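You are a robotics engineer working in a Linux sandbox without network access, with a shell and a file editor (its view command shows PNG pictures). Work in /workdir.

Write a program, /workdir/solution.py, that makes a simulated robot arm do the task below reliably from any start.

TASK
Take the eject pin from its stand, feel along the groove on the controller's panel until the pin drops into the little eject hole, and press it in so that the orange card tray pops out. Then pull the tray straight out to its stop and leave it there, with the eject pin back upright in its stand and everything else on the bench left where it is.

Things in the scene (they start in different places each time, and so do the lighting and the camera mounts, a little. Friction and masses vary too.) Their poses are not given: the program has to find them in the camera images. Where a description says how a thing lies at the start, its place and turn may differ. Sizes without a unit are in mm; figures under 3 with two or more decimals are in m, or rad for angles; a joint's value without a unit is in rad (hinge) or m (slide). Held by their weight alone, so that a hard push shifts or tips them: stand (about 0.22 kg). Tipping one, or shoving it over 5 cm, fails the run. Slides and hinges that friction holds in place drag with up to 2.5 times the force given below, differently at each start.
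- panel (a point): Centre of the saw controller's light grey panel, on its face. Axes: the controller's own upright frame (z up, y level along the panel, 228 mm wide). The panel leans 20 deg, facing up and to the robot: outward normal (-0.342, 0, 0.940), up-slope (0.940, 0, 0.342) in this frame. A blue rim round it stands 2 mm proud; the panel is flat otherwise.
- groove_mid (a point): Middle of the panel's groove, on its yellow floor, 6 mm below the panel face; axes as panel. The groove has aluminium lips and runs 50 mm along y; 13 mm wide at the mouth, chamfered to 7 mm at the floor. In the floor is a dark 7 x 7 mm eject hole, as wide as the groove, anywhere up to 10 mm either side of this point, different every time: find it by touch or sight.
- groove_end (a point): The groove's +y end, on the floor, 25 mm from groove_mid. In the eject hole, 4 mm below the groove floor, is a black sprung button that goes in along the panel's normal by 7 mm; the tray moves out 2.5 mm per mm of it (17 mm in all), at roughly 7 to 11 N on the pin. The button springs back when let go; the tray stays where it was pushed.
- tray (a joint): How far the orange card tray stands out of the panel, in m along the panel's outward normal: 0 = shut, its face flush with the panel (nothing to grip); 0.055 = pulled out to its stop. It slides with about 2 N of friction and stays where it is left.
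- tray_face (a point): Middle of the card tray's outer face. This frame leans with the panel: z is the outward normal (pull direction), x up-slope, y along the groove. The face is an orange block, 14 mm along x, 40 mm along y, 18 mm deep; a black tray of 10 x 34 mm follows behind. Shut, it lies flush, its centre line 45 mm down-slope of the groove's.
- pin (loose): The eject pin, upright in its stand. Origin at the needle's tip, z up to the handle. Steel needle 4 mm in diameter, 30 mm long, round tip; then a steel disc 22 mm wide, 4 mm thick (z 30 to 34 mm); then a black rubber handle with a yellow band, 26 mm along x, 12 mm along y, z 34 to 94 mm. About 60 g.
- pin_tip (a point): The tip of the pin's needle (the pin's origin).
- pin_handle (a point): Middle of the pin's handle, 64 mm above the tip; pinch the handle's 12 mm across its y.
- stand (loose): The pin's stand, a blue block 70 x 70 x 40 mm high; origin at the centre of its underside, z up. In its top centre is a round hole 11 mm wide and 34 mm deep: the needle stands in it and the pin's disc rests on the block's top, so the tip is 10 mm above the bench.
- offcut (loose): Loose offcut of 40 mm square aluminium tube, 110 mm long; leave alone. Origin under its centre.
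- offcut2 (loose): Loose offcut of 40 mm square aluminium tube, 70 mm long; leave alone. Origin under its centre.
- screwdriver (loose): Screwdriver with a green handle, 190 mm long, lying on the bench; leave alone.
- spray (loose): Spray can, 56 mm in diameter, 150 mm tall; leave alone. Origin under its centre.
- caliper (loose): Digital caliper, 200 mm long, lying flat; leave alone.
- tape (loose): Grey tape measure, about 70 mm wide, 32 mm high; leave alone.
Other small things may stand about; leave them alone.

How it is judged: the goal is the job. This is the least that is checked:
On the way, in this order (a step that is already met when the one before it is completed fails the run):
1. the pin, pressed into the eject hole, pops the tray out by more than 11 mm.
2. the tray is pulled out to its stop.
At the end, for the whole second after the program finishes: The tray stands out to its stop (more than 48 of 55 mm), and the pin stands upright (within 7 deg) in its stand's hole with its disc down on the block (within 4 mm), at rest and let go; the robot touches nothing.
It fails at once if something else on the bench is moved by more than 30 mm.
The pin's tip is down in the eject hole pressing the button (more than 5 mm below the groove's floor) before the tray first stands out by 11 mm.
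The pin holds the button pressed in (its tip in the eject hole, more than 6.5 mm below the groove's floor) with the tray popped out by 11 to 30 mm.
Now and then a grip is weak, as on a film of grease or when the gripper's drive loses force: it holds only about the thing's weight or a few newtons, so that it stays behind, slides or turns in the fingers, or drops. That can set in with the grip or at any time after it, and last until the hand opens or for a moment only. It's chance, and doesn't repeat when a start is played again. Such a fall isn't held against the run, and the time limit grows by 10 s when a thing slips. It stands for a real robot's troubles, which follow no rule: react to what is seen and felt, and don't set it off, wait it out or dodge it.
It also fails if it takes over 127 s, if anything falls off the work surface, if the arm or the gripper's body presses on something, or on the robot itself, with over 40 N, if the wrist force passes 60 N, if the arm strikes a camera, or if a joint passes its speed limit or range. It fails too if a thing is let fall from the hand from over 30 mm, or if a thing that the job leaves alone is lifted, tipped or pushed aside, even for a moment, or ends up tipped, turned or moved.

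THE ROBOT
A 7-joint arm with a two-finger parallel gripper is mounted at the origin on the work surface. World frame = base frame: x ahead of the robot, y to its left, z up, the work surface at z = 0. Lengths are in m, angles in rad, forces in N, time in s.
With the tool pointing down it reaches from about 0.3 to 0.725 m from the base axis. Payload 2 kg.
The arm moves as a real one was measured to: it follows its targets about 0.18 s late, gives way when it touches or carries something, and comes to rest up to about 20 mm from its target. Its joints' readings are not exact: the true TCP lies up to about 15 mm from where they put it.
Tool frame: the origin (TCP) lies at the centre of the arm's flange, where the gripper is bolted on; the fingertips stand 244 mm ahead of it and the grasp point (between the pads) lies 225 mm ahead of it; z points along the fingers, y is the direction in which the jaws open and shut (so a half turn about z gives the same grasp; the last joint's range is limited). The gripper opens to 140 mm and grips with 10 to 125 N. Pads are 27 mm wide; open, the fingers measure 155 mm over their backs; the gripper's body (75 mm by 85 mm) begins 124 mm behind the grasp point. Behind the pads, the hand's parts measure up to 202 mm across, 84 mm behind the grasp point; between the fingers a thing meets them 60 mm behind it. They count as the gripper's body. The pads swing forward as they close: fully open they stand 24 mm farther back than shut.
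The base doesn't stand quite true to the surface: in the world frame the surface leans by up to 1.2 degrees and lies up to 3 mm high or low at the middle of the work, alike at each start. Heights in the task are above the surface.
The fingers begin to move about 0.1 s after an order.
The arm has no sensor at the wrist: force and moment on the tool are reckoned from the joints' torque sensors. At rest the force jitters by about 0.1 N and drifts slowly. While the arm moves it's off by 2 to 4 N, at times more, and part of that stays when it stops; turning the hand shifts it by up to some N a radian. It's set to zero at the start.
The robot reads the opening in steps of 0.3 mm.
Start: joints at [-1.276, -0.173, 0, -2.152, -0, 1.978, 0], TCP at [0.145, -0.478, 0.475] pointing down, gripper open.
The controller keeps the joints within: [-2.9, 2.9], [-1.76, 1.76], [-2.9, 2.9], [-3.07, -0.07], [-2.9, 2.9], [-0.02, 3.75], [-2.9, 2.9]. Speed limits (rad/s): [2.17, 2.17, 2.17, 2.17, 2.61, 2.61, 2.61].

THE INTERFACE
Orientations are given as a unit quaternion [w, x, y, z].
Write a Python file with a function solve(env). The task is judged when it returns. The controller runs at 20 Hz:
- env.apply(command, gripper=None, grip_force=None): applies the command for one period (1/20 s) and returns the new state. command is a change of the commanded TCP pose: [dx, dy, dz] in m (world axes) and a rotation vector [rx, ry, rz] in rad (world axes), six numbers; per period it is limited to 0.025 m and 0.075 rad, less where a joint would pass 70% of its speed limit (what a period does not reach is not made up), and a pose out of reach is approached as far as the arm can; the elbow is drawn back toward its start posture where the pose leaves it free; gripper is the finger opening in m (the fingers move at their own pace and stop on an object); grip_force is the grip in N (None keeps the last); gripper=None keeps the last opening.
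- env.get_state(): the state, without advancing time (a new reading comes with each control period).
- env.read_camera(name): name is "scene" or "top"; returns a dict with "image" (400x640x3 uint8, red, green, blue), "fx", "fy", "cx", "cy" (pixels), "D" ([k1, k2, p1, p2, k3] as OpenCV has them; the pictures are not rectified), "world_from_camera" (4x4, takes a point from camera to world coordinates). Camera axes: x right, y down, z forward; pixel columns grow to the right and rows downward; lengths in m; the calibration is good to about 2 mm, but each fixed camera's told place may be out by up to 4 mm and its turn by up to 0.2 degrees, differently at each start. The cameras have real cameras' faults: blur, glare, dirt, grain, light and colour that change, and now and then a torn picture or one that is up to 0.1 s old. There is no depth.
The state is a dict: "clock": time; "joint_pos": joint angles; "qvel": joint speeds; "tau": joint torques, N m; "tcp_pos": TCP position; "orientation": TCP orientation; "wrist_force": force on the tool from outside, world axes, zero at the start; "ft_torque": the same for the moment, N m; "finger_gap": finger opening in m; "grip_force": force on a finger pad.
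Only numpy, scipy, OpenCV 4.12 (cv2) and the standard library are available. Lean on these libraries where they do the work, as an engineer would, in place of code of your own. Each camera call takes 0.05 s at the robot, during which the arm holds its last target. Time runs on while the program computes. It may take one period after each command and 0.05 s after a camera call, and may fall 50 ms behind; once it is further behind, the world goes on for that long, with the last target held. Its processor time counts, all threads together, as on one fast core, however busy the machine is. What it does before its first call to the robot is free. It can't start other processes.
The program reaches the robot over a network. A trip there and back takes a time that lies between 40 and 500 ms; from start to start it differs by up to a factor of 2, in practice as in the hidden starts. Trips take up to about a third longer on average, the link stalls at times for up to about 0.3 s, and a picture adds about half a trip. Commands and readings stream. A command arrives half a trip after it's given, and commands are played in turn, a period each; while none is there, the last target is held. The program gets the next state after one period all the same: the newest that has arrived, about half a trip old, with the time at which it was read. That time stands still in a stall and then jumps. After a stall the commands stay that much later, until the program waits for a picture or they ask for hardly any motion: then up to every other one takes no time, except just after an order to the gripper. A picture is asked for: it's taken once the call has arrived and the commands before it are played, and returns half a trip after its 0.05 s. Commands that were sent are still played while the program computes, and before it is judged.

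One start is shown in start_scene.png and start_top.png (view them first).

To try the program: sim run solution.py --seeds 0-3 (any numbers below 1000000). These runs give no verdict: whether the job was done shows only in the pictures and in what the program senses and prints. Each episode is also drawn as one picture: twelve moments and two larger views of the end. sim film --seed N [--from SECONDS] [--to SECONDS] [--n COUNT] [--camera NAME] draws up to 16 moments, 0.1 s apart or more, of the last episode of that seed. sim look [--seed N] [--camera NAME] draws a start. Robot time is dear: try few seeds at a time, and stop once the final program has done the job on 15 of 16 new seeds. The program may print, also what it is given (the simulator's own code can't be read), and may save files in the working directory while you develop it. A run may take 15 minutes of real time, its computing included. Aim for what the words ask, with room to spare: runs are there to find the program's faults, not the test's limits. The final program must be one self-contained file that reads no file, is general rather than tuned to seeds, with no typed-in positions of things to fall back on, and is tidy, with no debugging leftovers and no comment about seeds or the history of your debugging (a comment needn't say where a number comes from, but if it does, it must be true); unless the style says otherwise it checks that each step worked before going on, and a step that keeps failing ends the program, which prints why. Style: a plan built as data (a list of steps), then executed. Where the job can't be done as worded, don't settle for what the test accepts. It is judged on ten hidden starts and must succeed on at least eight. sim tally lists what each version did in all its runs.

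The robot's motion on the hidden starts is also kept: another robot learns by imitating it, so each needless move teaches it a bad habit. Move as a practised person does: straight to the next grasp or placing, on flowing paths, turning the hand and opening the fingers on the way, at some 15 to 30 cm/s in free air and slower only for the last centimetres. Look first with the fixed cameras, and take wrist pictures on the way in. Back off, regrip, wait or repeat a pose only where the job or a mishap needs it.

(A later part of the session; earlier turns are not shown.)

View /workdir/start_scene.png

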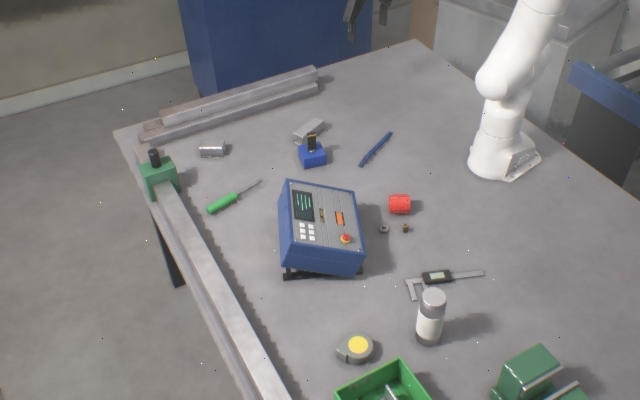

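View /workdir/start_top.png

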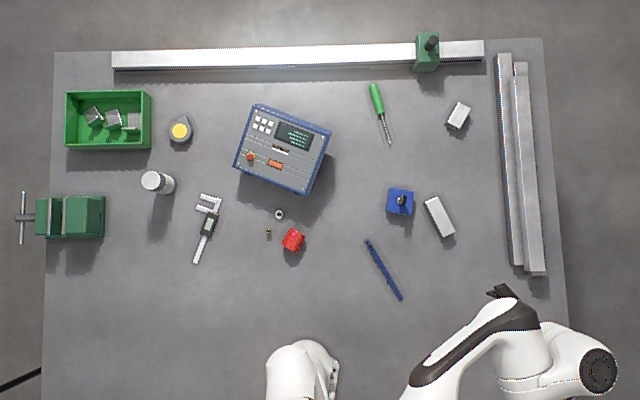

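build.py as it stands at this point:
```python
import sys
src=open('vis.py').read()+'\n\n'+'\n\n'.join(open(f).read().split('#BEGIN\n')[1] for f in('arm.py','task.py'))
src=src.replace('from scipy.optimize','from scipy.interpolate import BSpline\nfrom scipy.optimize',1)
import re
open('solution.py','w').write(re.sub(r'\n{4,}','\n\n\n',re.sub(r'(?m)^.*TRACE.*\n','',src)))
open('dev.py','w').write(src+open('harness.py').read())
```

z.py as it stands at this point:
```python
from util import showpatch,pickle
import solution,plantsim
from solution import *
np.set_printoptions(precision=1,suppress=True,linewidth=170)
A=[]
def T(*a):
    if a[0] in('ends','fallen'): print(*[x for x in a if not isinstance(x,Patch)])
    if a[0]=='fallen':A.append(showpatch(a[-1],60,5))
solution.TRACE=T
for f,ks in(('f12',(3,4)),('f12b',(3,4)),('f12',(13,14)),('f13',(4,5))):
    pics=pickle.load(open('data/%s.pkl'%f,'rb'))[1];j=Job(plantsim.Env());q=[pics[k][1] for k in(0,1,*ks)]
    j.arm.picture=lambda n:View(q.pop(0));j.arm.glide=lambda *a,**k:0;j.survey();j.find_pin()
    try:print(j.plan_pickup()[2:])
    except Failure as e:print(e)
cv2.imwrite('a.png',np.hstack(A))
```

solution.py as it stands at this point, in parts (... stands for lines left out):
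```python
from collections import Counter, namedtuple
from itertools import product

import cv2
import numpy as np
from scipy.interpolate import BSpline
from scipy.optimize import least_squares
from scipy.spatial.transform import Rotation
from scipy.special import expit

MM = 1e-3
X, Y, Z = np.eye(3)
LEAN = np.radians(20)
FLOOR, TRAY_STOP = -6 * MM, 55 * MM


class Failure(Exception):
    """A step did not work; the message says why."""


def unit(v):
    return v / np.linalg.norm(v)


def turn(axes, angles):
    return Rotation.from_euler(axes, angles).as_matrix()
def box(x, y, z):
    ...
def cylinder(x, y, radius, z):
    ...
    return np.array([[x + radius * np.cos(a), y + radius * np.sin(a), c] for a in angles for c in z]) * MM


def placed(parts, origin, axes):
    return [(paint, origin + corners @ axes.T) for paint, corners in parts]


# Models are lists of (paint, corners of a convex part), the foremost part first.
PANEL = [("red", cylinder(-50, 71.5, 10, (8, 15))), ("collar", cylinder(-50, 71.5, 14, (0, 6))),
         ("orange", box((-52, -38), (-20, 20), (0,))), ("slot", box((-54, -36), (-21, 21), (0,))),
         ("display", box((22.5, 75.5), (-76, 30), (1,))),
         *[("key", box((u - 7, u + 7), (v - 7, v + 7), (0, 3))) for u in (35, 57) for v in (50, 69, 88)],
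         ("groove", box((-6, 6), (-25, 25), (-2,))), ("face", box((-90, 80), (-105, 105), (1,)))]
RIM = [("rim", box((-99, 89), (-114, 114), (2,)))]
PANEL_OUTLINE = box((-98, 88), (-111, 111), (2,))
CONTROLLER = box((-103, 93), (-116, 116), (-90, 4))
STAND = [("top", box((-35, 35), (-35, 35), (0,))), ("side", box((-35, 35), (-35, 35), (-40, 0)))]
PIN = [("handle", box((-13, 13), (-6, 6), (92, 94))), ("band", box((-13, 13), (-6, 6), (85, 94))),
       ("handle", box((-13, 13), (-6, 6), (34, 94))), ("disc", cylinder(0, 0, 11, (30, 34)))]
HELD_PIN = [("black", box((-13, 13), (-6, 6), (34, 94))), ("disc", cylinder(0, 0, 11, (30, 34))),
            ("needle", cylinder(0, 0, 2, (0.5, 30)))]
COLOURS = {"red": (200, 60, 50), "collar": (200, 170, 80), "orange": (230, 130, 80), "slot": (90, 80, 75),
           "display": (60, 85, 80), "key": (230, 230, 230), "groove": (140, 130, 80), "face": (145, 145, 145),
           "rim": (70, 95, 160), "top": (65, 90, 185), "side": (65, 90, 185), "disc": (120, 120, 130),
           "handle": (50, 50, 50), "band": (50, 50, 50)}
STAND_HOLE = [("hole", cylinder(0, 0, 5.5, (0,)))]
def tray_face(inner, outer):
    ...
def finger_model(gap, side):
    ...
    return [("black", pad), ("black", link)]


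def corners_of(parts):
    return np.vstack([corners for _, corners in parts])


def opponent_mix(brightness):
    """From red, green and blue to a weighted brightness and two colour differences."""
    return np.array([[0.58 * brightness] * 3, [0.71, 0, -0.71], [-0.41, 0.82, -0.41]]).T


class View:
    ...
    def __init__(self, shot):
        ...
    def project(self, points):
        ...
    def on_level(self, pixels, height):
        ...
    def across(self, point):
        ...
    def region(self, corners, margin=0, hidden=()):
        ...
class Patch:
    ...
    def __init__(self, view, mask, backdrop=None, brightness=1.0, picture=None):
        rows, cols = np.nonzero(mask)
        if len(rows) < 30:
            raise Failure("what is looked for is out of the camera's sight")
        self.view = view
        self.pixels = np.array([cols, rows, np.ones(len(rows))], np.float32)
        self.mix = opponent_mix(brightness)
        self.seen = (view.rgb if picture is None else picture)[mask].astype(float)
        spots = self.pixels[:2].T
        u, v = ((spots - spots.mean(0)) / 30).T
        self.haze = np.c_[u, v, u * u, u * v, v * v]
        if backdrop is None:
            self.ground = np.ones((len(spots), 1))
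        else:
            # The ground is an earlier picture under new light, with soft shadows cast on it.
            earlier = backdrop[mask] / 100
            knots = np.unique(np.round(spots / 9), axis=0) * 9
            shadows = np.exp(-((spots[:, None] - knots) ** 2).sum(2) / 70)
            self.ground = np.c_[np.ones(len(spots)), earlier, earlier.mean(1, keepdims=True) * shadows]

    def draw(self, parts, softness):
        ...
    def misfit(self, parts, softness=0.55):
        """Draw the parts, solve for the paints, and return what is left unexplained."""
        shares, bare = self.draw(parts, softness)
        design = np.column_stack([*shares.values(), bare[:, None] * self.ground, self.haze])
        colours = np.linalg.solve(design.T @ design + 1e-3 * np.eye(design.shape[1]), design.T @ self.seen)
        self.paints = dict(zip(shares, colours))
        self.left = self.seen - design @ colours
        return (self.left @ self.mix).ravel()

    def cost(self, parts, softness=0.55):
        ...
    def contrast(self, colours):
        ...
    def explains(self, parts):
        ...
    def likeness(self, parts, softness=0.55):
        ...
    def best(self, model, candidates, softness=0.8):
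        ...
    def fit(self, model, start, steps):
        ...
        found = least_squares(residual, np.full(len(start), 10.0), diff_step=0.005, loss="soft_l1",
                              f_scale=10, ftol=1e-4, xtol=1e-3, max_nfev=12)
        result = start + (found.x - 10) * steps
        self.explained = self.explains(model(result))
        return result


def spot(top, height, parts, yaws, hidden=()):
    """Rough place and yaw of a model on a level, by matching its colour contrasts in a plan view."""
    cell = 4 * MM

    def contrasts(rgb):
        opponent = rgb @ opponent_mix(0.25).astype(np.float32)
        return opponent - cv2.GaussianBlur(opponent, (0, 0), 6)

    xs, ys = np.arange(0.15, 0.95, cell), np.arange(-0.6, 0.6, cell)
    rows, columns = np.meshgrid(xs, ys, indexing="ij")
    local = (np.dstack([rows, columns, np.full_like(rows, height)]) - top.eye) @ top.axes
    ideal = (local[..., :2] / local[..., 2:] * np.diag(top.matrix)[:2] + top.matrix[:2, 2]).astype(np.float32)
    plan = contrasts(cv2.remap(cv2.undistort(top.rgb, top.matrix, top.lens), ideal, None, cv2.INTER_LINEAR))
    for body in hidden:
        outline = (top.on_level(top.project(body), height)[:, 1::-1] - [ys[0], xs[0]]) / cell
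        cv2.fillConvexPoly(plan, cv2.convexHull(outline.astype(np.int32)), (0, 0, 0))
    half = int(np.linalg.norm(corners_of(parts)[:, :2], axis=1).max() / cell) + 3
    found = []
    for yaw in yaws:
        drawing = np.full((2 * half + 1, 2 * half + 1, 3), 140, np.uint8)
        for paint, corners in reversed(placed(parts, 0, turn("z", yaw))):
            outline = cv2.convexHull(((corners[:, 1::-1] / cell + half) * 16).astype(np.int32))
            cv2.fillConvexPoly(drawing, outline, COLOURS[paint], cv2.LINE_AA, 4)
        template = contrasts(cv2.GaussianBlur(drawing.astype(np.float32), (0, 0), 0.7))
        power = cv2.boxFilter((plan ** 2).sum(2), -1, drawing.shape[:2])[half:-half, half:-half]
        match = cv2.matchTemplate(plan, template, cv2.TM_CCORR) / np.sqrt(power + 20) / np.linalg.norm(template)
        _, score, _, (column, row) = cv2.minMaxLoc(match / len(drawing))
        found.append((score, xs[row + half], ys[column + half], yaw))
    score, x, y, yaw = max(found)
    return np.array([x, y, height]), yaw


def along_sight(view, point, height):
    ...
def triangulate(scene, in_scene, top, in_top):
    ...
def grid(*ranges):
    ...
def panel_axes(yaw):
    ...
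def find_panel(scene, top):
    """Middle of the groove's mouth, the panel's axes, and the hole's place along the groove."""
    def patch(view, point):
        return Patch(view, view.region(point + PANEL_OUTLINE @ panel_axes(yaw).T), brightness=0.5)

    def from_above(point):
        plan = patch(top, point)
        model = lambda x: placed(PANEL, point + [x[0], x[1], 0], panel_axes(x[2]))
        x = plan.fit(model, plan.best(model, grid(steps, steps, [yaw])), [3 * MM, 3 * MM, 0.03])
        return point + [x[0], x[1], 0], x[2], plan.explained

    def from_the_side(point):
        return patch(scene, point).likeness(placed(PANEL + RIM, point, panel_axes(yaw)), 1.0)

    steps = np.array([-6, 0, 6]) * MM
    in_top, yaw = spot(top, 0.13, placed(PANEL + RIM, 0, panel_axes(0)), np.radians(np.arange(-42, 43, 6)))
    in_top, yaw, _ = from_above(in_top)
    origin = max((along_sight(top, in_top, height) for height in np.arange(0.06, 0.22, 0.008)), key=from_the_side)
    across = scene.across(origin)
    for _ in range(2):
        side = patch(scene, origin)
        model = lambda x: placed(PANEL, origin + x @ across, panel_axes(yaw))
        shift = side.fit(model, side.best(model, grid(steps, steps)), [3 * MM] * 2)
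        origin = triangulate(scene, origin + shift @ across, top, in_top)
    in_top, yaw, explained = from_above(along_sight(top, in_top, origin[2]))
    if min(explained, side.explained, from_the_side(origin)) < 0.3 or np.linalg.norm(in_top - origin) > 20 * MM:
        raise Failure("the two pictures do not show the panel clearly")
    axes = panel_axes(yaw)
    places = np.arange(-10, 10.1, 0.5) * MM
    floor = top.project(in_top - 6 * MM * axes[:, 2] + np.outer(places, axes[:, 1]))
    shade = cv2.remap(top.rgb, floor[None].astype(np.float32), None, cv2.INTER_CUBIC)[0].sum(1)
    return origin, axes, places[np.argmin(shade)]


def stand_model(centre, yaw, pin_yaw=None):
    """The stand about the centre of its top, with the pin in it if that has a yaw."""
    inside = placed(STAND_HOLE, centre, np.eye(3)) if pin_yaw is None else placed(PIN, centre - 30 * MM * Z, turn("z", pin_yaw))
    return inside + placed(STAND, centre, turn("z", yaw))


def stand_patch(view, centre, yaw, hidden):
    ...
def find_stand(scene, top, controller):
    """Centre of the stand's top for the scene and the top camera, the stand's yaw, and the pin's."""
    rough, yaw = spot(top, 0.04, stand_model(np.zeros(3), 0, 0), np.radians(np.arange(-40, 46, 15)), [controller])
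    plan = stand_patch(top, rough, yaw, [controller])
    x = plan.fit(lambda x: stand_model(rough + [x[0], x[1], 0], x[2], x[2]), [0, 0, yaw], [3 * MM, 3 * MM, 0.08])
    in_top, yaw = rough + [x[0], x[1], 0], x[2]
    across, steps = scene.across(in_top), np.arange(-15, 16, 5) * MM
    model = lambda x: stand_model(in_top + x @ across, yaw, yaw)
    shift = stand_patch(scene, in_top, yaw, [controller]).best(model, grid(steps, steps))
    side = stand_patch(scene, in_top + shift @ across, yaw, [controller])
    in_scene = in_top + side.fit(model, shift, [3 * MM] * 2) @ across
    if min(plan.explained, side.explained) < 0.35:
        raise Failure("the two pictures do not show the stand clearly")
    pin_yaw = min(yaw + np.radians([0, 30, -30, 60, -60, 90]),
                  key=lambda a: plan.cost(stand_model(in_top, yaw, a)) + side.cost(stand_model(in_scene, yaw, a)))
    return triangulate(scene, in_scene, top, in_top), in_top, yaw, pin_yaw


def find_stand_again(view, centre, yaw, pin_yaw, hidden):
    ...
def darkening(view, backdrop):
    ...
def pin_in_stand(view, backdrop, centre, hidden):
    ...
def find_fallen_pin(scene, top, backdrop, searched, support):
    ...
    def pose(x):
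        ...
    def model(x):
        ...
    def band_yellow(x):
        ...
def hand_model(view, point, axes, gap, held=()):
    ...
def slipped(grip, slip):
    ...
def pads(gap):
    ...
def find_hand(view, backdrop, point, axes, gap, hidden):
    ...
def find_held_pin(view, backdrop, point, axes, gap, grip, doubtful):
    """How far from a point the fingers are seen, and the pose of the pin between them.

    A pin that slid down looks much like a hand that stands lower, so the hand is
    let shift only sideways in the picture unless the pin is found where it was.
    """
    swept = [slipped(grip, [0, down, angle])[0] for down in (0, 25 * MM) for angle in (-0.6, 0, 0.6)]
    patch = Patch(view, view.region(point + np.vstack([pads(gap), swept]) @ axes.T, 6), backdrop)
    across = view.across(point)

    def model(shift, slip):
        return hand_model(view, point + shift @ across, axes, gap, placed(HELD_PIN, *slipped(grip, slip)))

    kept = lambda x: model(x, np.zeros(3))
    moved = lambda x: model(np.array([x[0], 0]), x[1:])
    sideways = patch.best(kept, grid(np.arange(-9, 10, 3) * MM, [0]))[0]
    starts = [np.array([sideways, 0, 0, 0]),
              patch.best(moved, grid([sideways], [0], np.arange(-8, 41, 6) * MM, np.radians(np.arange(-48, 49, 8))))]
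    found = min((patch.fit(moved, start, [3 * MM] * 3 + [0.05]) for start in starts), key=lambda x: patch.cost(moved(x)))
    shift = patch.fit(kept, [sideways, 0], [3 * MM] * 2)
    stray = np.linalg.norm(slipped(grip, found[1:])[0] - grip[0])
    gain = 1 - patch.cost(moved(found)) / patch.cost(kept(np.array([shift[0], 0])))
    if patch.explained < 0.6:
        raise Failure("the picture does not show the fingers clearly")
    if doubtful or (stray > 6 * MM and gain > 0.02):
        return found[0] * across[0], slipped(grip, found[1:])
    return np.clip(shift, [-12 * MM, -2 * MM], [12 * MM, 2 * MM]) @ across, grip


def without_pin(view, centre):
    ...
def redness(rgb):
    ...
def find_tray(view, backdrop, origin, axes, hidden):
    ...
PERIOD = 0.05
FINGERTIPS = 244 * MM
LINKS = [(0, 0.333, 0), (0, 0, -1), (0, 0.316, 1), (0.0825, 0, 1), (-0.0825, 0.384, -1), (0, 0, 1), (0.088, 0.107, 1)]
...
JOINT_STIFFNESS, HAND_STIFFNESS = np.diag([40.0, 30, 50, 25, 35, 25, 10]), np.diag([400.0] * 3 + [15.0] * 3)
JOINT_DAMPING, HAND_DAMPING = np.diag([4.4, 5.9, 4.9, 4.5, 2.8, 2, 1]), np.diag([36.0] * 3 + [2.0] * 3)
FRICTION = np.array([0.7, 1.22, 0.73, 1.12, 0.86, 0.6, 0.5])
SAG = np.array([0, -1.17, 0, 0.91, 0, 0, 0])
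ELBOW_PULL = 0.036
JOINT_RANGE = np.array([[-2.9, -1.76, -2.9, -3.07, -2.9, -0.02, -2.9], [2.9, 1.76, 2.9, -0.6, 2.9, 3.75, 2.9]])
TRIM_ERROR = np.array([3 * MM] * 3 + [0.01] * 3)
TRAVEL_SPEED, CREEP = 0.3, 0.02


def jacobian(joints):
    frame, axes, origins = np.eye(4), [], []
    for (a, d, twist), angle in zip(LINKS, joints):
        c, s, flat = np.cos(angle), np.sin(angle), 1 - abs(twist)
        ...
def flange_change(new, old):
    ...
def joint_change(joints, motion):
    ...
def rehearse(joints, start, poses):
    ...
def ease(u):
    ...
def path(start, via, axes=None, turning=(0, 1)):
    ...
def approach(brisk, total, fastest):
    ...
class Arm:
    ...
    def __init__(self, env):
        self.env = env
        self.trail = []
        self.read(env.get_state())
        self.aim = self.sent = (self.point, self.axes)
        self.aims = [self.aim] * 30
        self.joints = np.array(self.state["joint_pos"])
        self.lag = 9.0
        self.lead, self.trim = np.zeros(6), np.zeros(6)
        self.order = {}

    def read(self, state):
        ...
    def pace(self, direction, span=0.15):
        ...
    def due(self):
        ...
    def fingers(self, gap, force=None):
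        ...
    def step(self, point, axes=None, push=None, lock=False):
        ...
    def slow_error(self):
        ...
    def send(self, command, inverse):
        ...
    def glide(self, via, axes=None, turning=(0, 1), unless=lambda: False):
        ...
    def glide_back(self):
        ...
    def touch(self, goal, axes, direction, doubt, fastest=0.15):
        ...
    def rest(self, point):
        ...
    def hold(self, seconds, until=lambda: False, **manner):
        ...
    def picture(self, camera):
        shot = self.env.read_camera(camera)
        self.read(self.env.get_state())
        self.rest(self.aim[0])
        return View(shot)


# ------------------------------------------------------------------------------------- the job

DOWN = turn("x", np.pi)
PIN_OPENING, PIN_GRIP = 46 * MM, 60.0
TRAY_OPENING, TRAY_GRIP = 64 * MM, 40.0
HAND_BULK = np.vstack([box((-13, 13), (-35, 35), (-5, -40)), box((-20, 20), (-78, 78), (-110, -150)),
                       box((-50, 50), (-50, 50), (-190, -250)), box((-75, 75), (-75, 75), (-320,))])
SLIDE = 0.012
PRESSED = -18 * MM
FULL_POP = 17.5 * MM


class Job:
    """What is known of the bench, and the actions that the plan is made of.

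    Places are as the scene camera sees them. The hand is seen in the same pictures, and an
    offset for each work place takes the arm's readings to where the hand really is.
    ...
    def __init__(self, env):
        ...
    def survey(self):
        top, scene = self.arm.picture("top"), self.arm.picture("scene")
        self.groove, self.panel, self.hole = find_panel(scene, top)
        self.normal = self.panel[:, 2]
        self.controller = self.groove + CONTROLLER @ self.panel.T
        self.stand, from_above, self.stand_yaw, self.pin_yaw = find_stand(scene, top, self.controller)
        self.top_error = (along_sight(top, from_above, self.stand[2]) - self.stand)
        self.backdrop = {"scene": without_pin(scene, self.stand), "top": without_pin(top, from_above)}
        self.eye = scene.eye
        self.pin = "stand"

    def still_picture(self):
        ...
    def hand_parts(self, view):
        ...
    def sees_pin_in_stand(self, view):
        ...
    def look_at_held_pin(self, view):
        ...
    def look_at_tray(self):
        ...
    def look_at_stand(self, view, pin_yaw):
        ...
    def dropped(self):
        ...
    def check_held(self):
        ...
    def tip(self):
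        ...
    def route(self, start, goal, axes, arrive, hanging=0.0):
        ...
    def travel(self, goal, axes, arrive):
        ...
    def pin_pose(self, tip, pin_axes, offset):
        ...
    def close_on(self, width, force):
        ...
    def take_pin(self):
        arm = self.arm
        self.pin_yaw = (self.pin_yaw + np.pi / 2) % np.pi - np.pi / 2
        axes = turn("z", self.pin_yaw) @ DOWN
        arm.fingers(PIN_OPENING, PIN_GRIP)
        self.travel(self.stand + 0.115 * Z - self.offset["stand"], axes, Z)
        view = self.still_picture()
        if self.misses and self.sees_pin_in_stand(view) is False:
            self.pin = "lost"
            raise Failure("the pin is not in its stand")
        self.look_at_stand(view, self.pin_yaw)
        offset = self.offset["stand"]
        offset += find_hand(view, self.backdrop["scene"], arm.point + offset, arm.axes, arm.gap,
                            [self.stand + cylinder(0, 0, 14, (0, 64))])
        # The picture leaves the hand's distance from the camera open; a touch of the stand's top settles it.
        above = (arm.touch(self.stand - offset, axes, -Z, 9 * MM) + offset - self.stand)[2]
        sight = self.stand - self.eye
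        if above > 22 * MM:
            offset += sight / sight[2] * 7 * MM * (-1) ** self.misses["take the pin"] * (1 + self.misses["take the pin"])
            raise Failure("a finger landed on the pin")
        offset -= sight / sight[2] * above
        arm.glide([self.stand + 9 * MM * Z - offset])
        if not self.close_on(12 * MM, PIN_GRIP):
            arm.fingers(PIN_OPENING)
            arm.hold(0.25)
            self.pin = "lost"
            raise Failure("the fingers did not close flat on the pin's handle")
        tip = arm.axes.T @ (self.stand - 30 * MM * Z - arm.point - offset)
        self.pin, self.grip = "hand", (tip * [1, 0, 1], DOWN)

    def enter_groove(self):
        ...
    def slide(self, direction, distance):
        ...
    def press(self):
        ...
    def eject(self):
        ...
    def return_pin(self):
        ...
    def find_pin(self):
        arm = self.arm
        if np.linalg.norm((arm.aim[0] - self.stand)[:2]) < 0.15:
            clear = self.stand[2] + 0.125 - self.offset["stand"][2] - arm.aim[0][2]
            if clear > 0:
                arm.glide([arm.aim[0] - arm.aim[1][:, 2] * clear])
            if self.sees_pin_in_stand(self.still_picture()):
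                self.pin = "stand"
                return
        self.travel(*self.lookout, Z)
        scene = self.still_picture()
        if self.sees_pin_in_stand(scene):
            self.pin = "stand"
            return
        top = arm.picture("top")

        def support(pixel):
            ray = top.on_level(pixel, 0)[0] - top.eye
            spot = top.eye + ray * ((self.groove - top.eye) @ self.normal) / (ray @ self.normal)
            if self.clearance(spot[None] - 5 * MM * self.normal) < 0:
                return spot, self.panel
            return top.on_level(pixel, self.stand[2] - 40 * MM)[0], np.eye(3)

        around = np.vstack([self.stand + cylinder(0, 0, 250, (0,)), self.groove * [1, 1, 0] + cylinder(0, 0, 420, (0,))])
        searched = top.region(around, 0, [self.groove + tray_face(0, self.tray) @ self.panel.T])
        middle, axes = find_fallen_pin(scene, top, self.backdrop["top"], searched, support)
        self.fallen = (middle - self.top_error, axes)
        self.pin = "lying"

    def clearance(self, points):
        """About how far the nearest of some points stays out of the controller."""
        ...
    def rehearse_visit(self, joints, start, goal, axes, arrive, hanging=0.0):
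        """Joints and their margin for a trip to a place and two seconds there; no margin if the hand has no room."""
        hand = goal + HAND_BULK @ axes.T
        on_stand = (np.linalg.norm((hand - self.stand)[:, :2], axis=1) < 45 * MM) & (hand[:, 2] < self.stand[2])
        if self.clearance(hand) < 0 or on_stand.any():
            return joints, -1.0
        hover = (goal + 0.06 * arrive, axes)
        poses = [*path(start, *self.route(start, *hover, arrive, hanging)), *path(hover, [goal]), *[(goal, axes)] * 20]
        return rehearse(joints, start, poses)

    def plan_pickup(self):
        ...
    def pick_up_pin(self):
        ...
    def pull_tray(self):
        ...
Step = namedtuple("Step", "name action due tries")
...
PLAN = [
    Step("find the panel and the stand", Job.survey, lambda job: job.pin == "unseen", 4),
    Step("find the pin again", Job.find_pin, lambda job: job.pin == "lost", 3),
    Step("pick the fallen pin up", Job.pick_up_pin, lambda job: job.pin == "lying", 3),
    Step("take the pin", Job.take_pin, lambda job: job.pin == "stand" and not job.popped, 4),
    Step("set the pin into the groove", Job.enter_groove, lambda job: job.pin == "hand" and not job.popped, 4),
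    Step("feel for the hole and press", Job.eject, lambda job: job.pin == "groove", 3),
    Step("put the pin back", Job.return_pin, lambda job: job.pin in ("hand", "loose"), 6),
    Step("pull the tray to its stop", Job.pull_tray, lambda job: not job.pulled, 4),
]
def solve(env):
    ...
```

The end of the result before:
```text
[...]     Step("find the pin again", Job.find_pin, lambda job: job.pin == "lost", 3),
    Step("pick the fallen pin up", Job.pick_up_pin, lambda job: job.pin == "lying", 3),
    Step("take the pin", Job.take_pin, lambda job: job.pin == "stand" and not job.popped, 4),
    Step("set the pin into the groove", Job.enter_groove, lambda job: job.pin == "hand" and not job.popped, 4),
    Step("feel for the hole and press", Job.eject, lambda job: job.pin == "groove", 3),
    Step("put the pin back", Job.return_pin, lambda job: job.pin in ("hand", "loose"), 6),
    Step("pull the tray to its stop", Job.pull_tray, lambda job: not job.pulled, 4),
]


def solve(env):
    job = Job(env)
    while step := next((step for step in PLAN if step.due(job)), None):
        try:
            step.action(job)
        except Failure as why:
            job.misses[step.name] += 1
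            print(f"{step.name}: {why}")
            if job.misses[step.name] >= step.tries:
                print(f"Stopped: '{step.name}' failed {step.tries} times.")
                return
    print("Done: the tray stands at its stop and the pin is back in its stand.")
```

```bash
cd /workdir && grep -n "paints\|\.left\b" *.py | grep -v "^dev\|^fault\|^solution" ; python3 - <<'E'
import re
def sub(f,pairs):
    s=open(f).read()
    for a,b in pairs:
        assert s.count(a)==1,(f,a,s.count(a))
        s=s.replace(a,b)
    open(f,'w').write(s)
sub('vis.py',[
('from collections import Counter','''"""Pop the card tray with the eject pin, put the pin back, and pull the tray out to its stop.

Things are found by fitting drawn models to the two cameras' pictures, and the last millimetres
are found by touch. The job is the list PLAN at the end of the file.
"""
from collections import Counter'''),
('X, Y, Z = np.eye(3)','Z = np.array([0.0, 0.0, 1.0])'),
('''def unit(v):''','''# ---------------------------------------------------------------------------------- the models

def unit(v):'''),
('''the foremost part first.
''','''the foremost part first. The panel's lie about
# the middle of the groove's mouth, the stand's about the centre of its top, the pin's about its tip.
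'''),
('''def opponent_mix(''','''# -------------------------------------------------------------------------------------- seeing

def opponent_mix('''),
('''        self.paints = dict(zip(shares, colours))
        self.left = self.seen - design @ colours
        return (self.left @ self.mix).ravel()
''','''        self.paints, self.left = dict(zip(shares, colours)), self.seen - design @ colours  # TRACE
        return ((self.seen - design @ colours) @ self.mix).ravel()
'''),
('''        self.view = view
''','''        self.view, self.explained = view, 0.0
'''),
('def spot(top,','def locate(top,'),
('in_top, yaw = spot(top','in_top, yaw = locate(top'),
('rough, yaw = spot(top','rough, yaw = locate(top'),
('    score, x, y, yaw = max(found)\n    TRACE(\'spot\', score)\n','    _, x, y, yaw = max(found)\n'),
('''    inside = placed(STAND_HOLE, centre, np.eye(3)) if pin_yaw is None else placed(PIN, centre - 30 * MM * Z, turn("z", pin_yaw))
    return inside + placed(STAND, centre, turn("z", yaw))
''','''    block = placed(STAND, centre, turn("z", yaw))
    if pin_yaw is None:
        return placed(STAND_HOLE, centre, np.eye(3)) + block
    return placed(PIN, centre - 30 * MM * Z, turn("z", pin_yaw)) + block
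'''),
('''    found = min((patch.fit(moved, start, [3 * MM] * 3 + [0.05]) for start in starts), key=lambda x: patch.cost(moved(x)))
''','''    fits = [patch.fit(moved, start, [3 * MM] * 3 + [0.05]) for start in starts]
    found = min(fits, key=lambda x: patch.cost(moved(x)))
'''),
])
sub('arm.py',[
('LINKS = [','# Each link: offset, length, and twist in quarter turns (modified Denavit-Hartenberg).\nLINKS = ['),
('TRAVEL_SPEED, CREEP = 0.3, 0.02','TRAVEL_SPEED, CREEP = 0.3, 0.02     # m/s'),
('self.lag = 9.0','self.lag = 9.0              # periods from a command to the reading that shows it'),
])
sub('task.py',[
('HAND_BULK = ','# The room that the open hand and the wrist take up, about the fingertips.\nHAND_BULK = '),
('''SLIDE = 0.012
PRESSED = -18 * MM
FULL_POP = 17.5 * MM
''','''SLIDE = 0.012           # m/s, of the tip along the groove
PRESSED = -18 * MM      # the tip's height over the panel with the button pressed home
FULL_POP = 17.5 * MM    # how far the tray then stands out
'''),
('(along_sight(top, from_above, self.stand[2]) - self.stand)','along_sight(top, from_above, self.stand[2]) - self.stand'),
('''            offset += sight / sight[2] * 7 * MM * (-1) ** self.misses["take the pin"] * (1 + self.misses["take the pin"])
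''','''            misses = self.misses["take the pin"]
            offset += sight / sight[2] * 7 * MM * (-1) ** misses * (1 + misses)
'''),
('and two seconds there','and a second there'),
('''        around = np.vstack([self.stand + cylinder(0, 0, 250, (0,)), self.groove * [1, 1, 0] + cylinder(0, 0, 420, (0,))])
''','''        around = np.vstack([self.stand + cylinder(0, 0, 250, (0,)),
                            self.groove * [1, 1, 0] + cylinder(0, 0, 420, (0,))])
'''),
])
E
python3 build.py; grep -n TRACE solution.py; awk 'length>120{print FILENAME": "FNR": "length}' solution.py; python3 -m pyflakes solution.py; python3 -c "import solution"; head -30 solution.py; cat harness.py; sim tally | tail -30
```

```text
util.py:47:    for v in(p.seen,p.seen-p.left):
vis.py:127:    """Part of a picture, to be explained by a model whose paints are left free."""
vis.py:165:        """Draw the parts, solve for the paints, and return what is left unexplained."""
vis.py:169:        self.paints = dict(zip(shares, colours))
vis.py:170:        self.left = self.seen - design @ colours
vis.py:171:        return (self.left @ self.mix).ravel()
"""Pop the card tray with the eject pin, put the pin back, and pull the tray out to its stop.

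Things are found by fitting drawn models to the two cameras' pictures, and the last millimetres
are found by touch. The job is the list PLAN at the end of the file.
"""
from collections import Counter, namedtuple
from itertools import product

import cv2
import numpy as np
from scipy.interpolate import BSpline
from scipy.optimize import least_squares
from scipy.spatial.transform import Rotation
from scipy.special import expit

MM = 1e-3
Z = np.array([0.0, 0.0, 1.0])
LEAN = np.radians(20)
FLOOR, TRAY_STOP = -6 * MM, 55 * MM


class Failure(Exception):
    """A step did not work; the message says why."""


# ---------------------------------------------------------------------------------- the models

def unit(v):
    return v / np.linalg.norm(v)


import pickle as _pk, traceback as _tb
np.set_printoptions(precision=2,suppress=True,linewidth=170)
_solve=solve; _LOG=[]; _PICS=[]; _st=Arm.step
def _step(self,point,axes=None,push=None,lock=False):
    _st(self,point,axes,push,lock); _LOG.append(dict(s=self.state,aim=self.aim,due=self.due,sent=self.sent,push=push,lag=self.lag,trim=self.trim.copy(),point=self.point))
Arm.step=_step
class _Env:
    def __init__(s,e): s.e=e; s.get_state=e.get_state; s.apply=e.apply
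    def read_camera(s,n):
        r=s.e.read_camera(n); _PICS.append((n,r,s.e.get_state(),len(_LOG))); return r
def solve(env):
    try: _solve(_Env(env))
    except Exception: print(_tb.format_exc())
    fn='/workdir/data/r%05d.pkl'%(int(abs(_PICS[0][1]['world_from_camera'][0,3])*1e8)%100000)
    _pk.dump((_LOG,_PICS),open(fn,'wb')); print(fn)

def TRACE(*a): print('%.1f'%(_LOG[-1]['s']['clock'] if _LOG else 0),*[round(float(x),2) if isinstance(x,float) else x for x in a if not isinstance(x,Patch)])
versions 1-3: 10 runs
version 4, dev.py: 1 runs, on seeds 0; peak wrist force 26 N, highest fall 0 mm, largest shift of a thing to be left alone 1 mm
version 5, dev.py: 3 runs, on seeds 2-4; peak wrist force 33 N, highest fall 0 mm, largest shift of a thing to be left alone 1 mm
version 6, dev.py: 4 runs, on seeds 4-7; peak wrist force 58 N, highest fall 1 mm, largest shift of a thing to be left alone 1 mm
version 7, dev.py: 2 runs, on seeds 7-8; peak wrist force 29 N, highest fall 0 mm, largest shift of a thing to be left alone 1 mm
version 8, dev.py: 6 runs, on seeds 10-15; peak wrist force 38 N, highest fall 0 mm, largest shift of a thing to be left alone 1 mm
version 9, dev.py: 6 runs, on seeds 11,15,118,122-123,128; peak wrist force 25 N, highest fall 0 mm, largest shift of a thing to be left alone 1 mm
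version 10, fault.py: 1 runs, on seeds 12; peak wrist force 17 N, highest fall 98 mm, largest shift of a thing to be left alone 1 mm
version 11, fault.py: 1 runs, on seeds 12; peak wrist force 16 N, highest fall 98 mm, largest shift of a thing to be left alone 1 mm
version 12, fault.py: 1 runs, on seeds 13; peak wrist force 12 N, highest fall 63 mm, largest shift of a thing to be left alone 1 mm
version 13, fault.py: 1 runs, on seeds 14; peak wrist force 25 N, highest fall 3 mm, largest shift of a thing to be left alone 1 mm
version 14, fault.py: 1 runs, on seeds 12; peak wrist force 24 N, highest fall 94 mm, largest shift of a thing to be left alone 1 mm
version 15, fault.py: 1 runs, on seeds 10; peak wrist force 24 N, highest fall 0 mm, largest shift of a thing to be left alone 1 mm
The program as it stands hasn't run.
```

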